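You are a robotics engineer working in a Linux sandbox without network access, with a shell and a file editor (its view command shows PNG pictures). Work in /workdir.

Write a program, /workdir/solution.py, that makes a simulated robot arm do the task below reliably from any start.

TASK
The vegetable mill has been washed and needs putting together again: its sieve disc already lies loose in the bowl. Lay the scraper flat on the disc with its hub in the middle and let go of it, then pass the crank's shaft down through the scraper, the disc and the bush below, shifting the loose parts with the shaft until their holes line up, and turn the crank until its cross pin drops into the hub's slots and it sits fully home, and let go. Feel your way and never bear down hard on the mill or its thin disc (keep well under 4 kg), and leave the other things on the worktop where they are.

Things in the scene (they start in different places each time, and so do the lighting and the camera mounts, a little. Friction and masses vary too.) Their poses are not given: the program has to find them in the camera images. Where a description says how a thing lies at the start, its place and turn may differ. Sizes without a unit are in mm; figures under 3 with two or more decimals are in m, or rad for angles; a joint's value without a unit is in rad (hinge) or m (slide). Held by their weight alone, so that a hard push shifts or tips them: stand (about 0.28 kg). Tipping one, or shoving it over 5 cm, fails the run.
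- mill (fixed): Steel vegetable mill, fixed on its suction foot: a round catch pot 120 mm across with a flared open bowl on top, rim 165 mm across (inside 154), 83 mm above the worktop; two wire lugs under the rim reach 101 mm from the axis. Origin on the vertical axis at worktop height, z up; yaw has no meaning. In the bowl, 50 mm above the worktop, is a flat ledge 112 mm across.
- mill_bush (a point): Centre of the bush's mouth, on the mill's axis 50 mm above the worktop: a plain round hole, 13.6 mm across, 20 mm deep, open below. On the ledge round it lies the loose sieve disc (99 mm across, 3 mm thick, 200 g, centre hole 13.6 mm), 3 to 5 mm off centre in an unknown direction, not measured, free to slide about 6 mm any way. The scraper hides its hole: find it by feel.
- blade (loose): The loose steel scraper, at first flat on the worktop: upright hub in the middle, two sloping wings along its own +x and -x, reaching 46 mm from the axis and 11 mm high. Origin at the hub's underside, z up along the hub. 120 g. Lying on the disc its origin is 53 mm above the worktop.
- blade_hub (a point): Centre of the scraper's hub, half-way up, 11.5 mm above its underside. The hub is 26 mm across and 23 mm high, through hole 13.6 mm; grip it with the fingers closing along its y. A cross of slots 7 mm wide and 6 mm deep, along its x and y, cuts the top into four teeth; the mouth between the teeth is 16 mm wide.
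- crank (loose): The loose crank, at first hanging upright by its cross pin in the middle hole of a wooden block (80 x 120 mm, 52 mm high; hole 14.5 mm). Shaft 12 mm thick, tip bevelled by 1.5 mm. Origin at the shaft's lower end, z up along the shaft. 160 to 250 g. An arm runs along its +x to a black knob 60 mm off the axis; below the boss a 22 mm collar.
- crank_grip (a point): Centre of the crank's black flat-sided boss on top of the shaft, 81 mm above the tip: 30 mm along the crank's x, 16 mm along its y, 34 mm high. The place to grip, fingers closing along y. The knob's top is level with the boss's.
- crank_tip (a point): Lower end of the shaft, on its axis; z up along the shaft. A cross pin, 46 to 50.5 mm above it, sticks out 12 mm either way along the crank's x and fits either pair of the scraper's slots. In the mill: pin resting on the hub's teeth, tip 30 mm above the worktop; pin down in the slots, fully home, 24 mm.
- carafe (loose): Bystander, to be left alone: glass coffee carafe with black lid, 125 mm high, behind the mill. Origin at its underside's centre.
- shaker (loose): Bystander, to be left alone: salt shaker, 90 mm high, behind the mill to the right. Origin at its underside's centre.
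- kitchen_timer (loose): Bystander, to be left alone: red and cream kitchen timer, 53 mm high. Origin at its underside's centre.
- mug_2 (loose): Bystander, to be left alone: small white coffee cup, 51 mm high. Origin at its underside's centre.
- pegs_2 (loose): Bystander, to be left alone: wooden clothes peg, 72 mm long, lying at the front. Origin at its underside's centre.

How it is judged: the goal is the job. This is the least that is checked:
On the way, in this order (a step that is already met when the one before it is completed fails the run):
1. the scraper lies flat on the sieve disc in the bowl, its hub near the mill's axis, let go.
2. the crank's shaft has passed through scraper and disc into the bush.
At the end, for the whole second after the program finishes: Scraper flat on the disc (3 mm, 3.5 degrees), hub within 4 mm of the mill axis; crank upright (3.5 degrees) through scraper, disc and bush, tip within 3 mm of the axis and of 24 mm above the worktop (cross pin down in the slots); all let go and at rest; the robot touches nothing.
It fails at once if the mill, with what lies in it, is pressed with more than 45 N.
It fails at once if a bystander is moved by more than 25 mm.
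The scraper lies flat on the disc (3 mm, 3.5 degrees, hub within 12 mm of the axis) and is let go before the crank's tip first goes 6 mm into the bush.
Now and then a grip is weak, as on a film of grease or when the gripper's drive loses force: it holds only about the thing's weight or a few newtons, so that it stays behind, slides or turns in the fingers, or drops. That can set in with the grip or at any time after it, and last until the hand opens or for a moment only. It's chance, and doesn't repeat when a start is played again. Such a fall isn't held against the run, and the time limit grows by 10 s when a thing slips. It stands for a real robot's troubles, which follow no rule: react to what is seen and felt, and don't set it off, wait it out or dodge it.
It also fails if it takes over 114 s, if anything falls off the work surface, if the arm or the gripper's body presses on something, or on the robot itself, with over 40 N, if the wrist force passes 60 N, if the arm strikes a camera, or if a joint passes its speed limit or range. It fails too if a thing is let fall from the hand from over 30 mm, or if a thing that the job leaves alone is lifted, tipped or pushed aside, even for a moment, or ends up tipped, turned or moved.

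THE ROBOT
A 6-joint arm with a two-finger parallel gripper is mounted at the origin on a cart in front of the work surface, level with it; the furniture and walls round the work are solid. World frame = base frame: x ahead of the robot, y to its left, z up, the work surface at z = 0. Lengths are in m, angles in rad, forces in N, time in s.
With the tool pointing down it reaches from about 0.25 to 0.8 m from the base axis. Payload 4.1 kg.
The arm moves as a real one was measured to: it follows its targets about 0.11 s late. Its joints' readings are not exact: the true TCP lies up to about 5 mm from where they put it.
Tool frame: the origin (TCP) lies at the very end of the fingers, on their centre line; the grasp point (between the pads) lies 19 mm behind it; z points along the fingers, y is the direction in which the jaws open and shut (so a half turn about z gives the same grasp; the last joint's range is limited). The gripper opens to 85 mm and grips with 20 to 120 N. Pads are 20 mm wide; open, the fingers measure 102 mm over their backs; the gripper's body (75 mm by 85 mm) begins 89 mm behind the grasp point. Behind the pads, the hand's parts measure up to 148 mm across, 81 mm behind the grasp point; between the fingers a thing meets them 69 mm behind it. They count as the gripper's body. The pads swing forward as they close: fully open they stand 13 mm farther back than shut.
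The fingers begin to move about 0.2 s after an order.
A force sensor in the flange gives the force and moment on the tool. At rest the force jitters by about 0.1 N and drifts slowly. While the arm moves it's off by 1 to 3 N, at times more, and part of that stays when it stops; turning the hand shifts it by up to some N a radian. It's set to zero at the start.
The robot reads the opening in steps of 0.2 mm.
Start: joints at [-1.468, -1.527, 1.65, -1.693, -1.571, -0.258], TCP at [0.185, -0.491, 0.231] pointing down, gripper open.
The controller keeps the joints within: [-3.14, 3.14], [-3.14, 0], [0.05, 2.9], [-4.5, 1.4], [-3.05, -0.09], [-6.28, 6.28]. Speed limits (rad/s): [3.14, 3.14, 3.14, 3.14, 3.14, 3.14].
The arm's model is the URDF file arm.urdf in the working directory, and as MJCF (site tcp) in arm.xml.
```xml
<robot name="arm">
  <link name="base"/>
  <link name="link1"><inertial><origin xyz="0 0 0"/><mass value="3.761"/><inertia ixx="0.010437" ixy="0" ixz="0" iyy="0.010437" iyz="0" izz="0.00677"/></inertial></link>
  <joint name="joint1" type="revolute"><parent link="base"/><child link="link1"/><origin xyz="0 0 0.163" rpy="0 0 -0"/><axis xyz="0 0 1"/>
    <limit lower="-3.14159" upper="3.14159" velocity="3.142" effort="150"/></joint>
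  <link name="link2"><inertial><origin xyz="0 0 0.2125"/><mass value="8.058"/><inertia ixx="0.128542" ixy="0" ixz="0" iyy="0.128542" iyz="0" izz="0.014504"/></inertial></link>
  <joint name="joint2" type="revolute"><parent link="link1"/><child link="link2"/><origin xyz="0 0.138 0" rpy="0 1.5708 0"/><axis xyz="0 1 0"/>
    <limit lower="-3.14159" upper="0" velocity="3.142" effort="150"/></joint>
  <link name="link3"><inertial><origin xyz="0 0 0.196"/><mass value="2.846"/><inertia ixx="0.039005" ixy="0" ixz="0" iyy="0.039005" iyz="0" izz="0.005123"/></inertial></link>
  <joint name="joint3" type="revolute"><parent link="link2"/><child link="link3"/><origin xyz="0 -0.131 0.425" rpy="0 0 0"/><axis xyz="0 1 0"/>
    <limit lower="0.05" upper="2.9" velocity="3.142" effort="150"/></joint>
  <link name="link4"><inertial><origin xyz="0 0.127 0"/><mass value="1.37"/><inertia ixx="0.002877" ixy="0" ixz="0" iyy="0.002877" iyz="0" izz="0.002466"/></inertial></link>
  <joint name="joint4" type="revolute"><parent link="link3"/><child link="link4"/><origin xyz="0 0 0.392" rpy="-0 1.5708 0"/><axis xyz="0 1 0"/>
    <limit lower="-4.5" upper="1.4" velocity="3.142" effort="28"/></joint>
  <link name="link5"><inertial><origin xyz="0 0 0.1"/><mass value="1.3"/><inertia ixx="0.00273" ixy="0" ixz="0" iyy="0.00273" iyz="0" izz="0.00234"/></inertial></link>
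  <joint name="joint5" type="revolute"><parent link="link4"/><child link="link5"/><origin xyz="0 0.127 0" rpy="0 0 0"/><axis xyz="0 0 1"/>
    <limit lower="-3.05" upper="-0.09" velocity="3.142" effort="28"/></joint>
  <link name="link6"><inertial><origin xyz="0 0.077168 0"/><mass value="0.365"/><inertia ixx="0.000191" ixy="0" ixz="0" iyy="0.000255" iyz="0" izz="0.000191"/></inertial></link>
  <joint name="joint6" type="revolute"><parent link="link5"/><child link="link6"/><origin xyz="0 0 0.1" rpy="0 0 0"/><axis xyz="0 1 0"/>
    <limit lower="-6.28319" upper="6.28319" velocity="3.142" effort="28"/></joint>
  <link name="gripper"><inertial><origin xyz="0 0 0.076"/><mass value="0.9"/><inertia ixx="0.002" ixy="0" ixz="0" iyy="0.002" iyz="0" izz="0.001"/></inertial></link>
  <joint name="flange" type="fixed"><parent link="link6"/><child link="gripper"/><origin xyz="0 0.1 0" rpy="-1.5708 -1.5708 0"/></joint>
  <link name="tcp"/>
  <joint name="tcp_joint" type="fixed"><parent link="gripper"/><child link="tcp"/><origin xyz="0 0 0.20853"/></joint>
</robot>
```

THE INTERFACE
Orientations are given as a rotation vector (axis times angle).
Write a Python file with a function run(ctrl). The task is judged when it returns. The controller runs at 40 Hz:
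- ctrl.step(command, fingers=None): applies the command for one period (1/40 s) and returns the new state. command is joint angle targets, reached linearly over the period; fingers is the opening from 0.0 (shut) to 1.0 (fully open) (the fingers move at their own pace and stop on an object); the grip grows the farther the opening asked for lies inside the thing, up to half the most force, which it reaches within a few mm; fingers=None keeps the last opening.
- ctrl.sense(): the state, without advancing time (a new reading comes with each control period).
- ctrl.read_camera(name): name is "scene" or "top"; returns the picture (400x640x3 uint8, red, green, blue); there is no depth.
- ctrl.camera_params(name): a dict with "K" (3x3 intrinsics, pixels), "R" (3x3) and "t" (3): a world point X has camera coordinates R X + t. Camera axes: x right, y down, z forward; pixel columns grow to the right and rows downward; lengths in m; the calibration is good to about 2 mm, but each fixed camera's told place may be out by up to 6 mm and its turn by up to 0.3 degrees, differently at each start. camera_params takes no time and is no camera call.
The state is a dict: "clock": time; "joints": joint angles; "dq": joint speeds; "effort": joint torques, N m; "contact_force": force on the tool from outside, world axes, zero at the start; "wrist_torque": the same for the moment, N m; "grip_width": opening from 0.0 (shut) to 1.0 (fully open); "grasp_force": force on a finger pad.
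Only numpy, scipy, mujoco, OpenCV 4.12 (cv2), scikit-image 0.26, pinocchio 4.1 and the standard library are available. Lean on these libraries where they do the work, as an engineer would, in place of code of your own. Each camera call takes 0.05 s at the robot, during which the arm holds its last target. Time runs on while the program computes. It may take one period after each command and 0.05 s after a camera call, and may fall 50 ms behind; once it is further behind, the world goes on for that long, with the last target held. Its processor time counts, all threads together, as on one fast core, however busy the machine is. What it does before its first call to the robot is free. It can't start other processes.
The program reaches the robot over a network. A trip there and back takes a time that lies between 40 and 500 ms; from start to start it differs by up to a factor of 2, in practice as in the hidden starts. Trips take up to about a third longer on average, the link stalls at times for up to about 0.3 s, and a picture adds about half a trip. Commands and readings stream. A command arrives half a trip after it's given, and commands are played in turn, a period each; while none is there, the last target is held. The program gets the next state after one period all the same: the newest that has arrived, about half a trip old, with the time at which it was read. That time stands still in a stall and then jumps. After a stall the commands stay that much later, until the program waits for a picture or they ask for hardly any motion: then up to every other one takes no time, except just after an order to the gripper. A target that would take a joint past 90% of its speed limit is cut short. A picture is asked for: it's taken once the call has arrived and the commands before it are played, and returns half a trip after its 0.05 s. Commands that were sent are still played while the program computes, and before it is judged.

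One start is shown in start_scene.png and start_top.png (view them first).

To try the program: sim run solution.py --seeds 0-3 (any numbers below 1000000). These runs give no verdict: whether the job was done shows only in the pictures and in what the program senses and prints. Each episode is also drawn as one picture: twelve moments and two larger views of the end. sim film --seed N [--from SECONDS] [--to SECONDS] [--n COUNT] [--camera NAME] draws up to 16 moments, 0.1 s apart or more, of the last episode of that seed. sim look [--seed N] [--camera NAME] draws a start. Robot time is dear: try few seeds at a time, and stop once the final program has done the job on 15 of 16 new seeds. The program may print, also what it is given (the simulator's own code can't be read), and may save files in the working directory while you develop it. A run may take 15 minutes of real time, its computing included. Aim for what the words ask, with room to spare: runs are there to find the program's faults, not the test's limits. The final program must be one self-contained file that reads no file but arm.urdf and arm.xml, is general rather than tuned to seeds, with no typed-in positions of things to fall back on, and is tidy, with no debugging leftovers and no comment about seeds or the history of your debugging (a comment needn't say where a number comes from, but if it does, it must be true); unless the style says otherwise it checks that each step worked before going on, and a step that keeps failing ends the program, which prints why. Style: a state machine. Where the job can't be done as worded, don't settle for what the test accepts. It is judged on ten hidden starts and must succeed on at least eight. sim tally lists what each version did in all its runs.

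View /workdir/start_scene.png

View /workdir/start_top.png

```bash
cd /workdir; ls -la; cat arm.xml; sim --help; nproc
```

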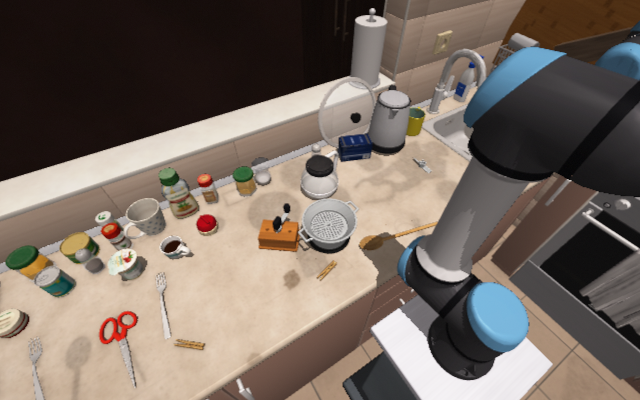

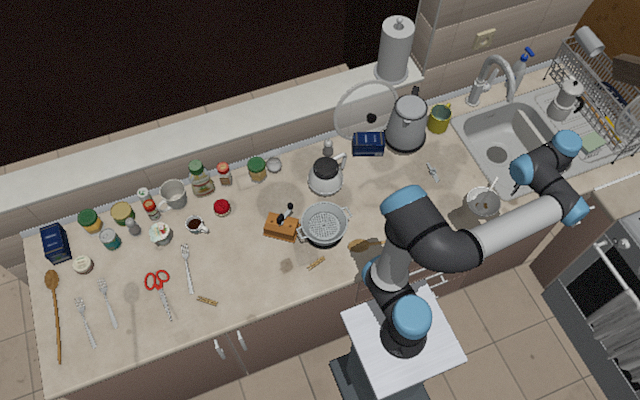

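```text
total 820
drwxr-xr-x  3 agent agent   4096 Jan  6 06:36 .
drwxr-xr-x 23 root  root    4096 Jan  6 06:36 ..
-rw-r--r--  1 agent agent   2854 Jan  1  1970 arm.urdf
-rw-r--r--  1 agent agent   1909 Jan  1  1970 arm.xml
drwxr-xr-x  2 agent agent   4096 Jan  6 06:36 pics
-rw-r--r--  1 agent agent 337912 Jan  1  1970 start_scene.png
-rw-r--r--  1 agent agent 476550 Jan  1  1970 start_top.png
<mujoco model="arm">
  <compiler angle="radian" eulerseq="XYZ"/>
  <worldbody>
    <body name="link1" pos="0 0 0.163" euler="0 0 -0">
      <joint name="joint1" axis="0 0 1" range="-3.14159 3.14159" armature="2.92"/>
      <inertial pos="0 0 0" mass="3.761" fullinertia="0.010437 0.010437 0.00677 0 0 0"/>
      <body name="link2" pos="0 0.138 0" euler="0 1.5708 0">
        <joint name="joint2" axis="0 1 0" range="-3.14159 0" armature="2.92"/>
        <inertial pos="0 0 0.2125" mass="8.058" fullinertia="0.128542 0.128542 0.014504 0 0 0"/>
        <body name="link3" pos="0 -0.131 0.425" euler="0 0 0">
          <joint name="joint3" axis="0 1 0" range="0.05 2.9" armature="2.59"/>
          <inertial pos="0 0 0.196" mass="2.846" fullinertia="0.039005 0.039005 0.005123 0 0 0"/>
          <body name="link4" pos="0 0 0.392" euler="-0 1.5708 0">
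            <joint name="joint4" axis="0 1 0" range="-4.5 1.4" armature="0.303"/>
            <inertial pos="0 0.127 0" mass="1.37" fullinertia="0.002877 0.002877 0.002466 0 0 0"/>
            <body name="link5" pos="0 0.127 0" euler="0 0 0">
              <joint name="joint5" axis="0 0 1" range="-3.05 -0.09" armature="0.298"/>
              <inertial pos="0 0 0.1" mass="1.3" fullinertia="0.00273 0.00273 0.00234 0 0 0"/>
              <body name="link6" pos="0 0 0.1" euler="0 0 0">
                <joint name="joint6" axis="0 1 0" range="-6.28319 6.28319" armature="0.292"/>
                <inertial pos="0 0.077168 0" mass="0.365" fullinertia="0.000191 0.000255 0.000191 0 0 0"/>
                <body name="gripper" pos="0 0.1 0" euler="-1.5708 -1.5708 0">
                  <inertial pos="0 0 0.076" mass="0.9" diaginertia="0.002 0.002 0.001"/>
                  <site name="tcp" pos="0 0 0.20853"/>
                </body>
              </body>
            </body>
          </body>
        </body>
      </body>
    </body>
  </worldbody>
</mujoco>usage: sim [-h] {run,look,film,tally} ...

positional arguments:
  {run,look,film,tally}

options:
  -h, --help            show this help message and exit
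4
```

```bash
cd /workdir; sim run --help; sim look --help; sim film --help; sim tally; ls pics; python -c "
import cv2
a=cv2.imread('start_scene.png');b=cv2.imread('start_top.png')
cv2.imwrite('z.png',cv2.resize(a[130:290,240:460],None,fx=6,fy=6,interpolation=cv2.INTER_CUBIC))
cv2.imwrite('z2.png',cv2.resize(b[130:290,240:460],None,fx=6,fy=6,interpolation=cv2.INTER_CUBIC))"
```

View /workdir/z.png

View /workdir/z2.png

```text
usage: sim run [-h] [--seeds SEEDS] [--film] program

positional arguments:
  program

options:
  -h, --help     show this help message and exit
  --seeds SEEDS
  --film
usage: sim look [-h] [--seed SEED] [--camera CAMERA]

options:
  -h, --help       show this help message and exit
  --seed SEED
  --camera CAMERA
usage: sim film [-h] [--seed SEED] [--from START] [--to STOP] [--n N]
                [--camera CAMERA]

options:
  -h, --help       show this help message and exit
  --seed SEED
  --from START
  --to STOP
  --n N
  --camera CAMERA
no runs yet
```

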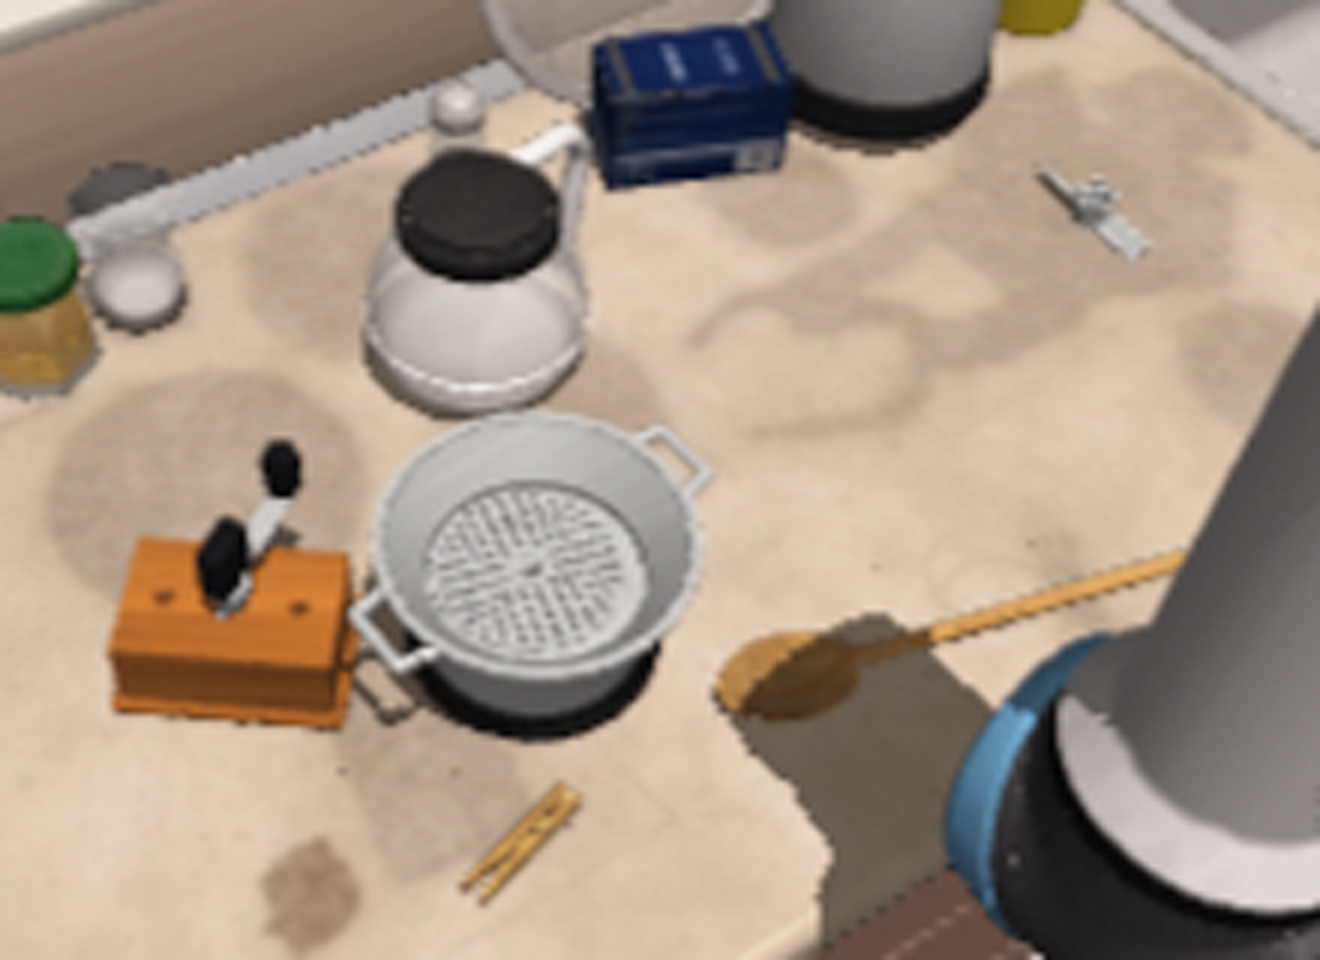

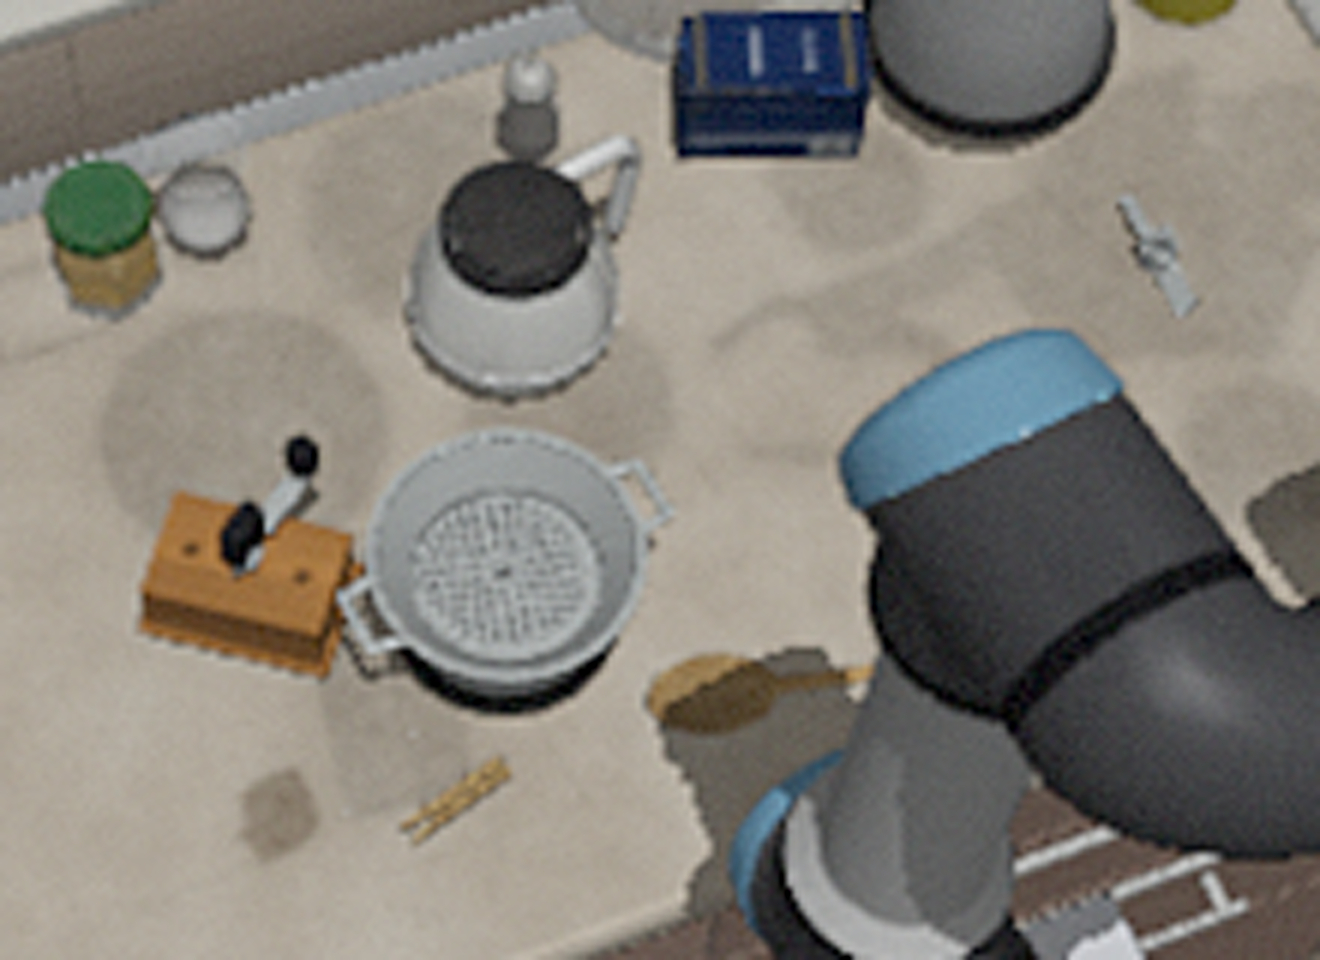

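```bash
cd /workdir; for s in 1 2; do sim look --seed $s; done; ls -la pics; mkdir -p data; cat > cap.py <<'E'
import numpy as np, time, pickle, os
def run(ctrl):
    s=ctrl.sense(); print(s)
    d={}
    for c in ['scene','top']:
        d[c+'_p']=ctrl.camera_params(c)
        d[c]=[]
        for i in range(3):
            d[c].append(ctrl.read_camera(c)); print(ctrl.sense()['clock'])
        p=d[c+'_p']; print(p, -np.array(p['R']).T@p['t'])
    print(os.getcwd())
    pickle.dump(d,open('data/c_%d.pkl'%int(abs(d['top_p']['t'][0])*1e6),'wb'))
E
sim run cap.py --seeds 0-1; ls data pics
```

```text
picture: /workdir/pics/look_1.png
picture: /workdir/pics/look_2.png
total 668
drwxr-xr-x 2 agent agent   4096 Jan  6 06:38 .
drwxr-xr-x 3 agent agent   4096 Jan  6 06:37 ..
-rw-r--r-- 1 agent agent 331430 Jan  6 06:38 look_1.png
-rw-r--r-- 1 agent agent 342582 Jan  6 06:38 look_2.png
seed 0: ran (3.72 s)
  peaks (forces smoothed over 0.04 s; joint_speed as a share of its limit): {'wrist_N': 0.04, 'joint_speed': 0.0}
  printed:
    {'clock': 0.0, 'joints': array([-1.468104, -1.527096,  1.649604, -1.6932  , -1.5708  , -0.258108]), 'dq': array([ 6.05873760e-04, -2.93370486e-04, -8.47898632e-04, -5.59139732e-04,
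           -9.34375557e-04,  2.03190290e-05]), 'effort': array([ 4.01936574e-02, -2.48278263e+01, -2.29374235e+01, -2.56338467e+00,
           -1.33653438e-03,  1.96142184e-02]), 'contact_force': array([0., 0., 0.]), 'wrist_torque': array([-4.07764706e-05, -5.73737968e-04,  3.47060064e-04]), 'grasp_force': 0.0, 'grip_width': 0.9993442622950818}
    0.2667
    0.6583
    1.075
    {'K': array([[297.70553516,   0.        , 322.9574876 ],
           [  0.        , 297.70553516, 196.75723134],
           [  0.        ,   0.        ,   1.        ]]), 'R': array([[-0.5730103 , -0.81931592, -0.01950945],
           [-0.6064502 ,  0.43990865, -0.66234321],
           [ 0.55125071, -0.36769797, -0.7489465 ]]), 't': array([0.33821099, 0.3352628 , 0.70879176])} [0.00639662 0.39023793 0.75950445]
    1.4667
    1.875
    2.3
    {'K': array([[529.27489612,   0.        , 318.90053634],
           [  0.        , 529.27489612, 197.11509763],
           [  0.        ,   0.        ,   1.        ]]), 'R': array([[-0.38549175, -0.92270534,  0.00331049],
           [-0.80267761,  0.33357221, -0.49440696],
           [ 0.45508765, -0.19324706, -0.86922425]]), 't': array([0.28495471, 0.44446584, 1.73668524])} [-0.32373355  0.4502771   1.72837259]
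    /workdir
seed 1: ran (3.23 s)
  peaks (forces smoothed over 0.04 s; joint_speed as a share of its limit): {'wrist_N': 0.04, 'joint_speed': 0.0}
  printed:
    {'clock': 0.0, 'joints': array([-1.468104, -1.527096,  1.649604, -1.6932  , -1.5708  , -0.258096]), 'dq': array([-0.00016678,  0.0002513 , -0.0006831 , -0.00014062,  0.00121569,
            0.00099523]), 'effort': array([  0.05085266, -24.8922812 , -22.91309592,  -2.55608508,
             0.05297936,   0.04572586]), 'contact_force': array([0., 0., 0.]), 'wrist_torque': array([0.00664995, 0.00443304, 0.00250577]), 'grasp_force': 0.0, 'grip_width': 0.9993442622950818}
    0.2167
    0.5083
    0.85
    {'K': array([[297.70553516,   0.        , 322.9574876 ],
           [  0.        , 297.70553516, 196.75723134],
           [  0.        ,   0.        ,   1.        ]]), 'R': array([[-0.52563005, -0.85069915, -0.00489964],
           [-0.63120636,  0.39385819, -0.66817232],
           [ 0.57034339, -0.34811877, -0.74399042]]), 't': array([0.36321169, 0.36256877, 0.69642776])} [0.02256772 0.40862277 0.7621736 ]
    1.175
    1.525
    1.8417
    {'K': array([[529.27489612,   0.        , 318.90053634],
           [  0.        , 529.27489612, 197.11509763],
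           [  0.        ,   0.        ,   1.        ]]), 'R': array([[-0.4254977 , -0.90488032, -0.01197136],
           [-0.79022105,  0.37796382, -0.48238371],
           [ 0.44102426, -0.19579314, -0.87587821]]), 't': array([0.28056738, 0.4094302 , 1.73885773])} [-0.32395732  0.4395865   1.72388884]
    /workdir
2 run
data:
c_280567.pkl
c_284954.pkl

pics:
look_1.png
look_2.png
```

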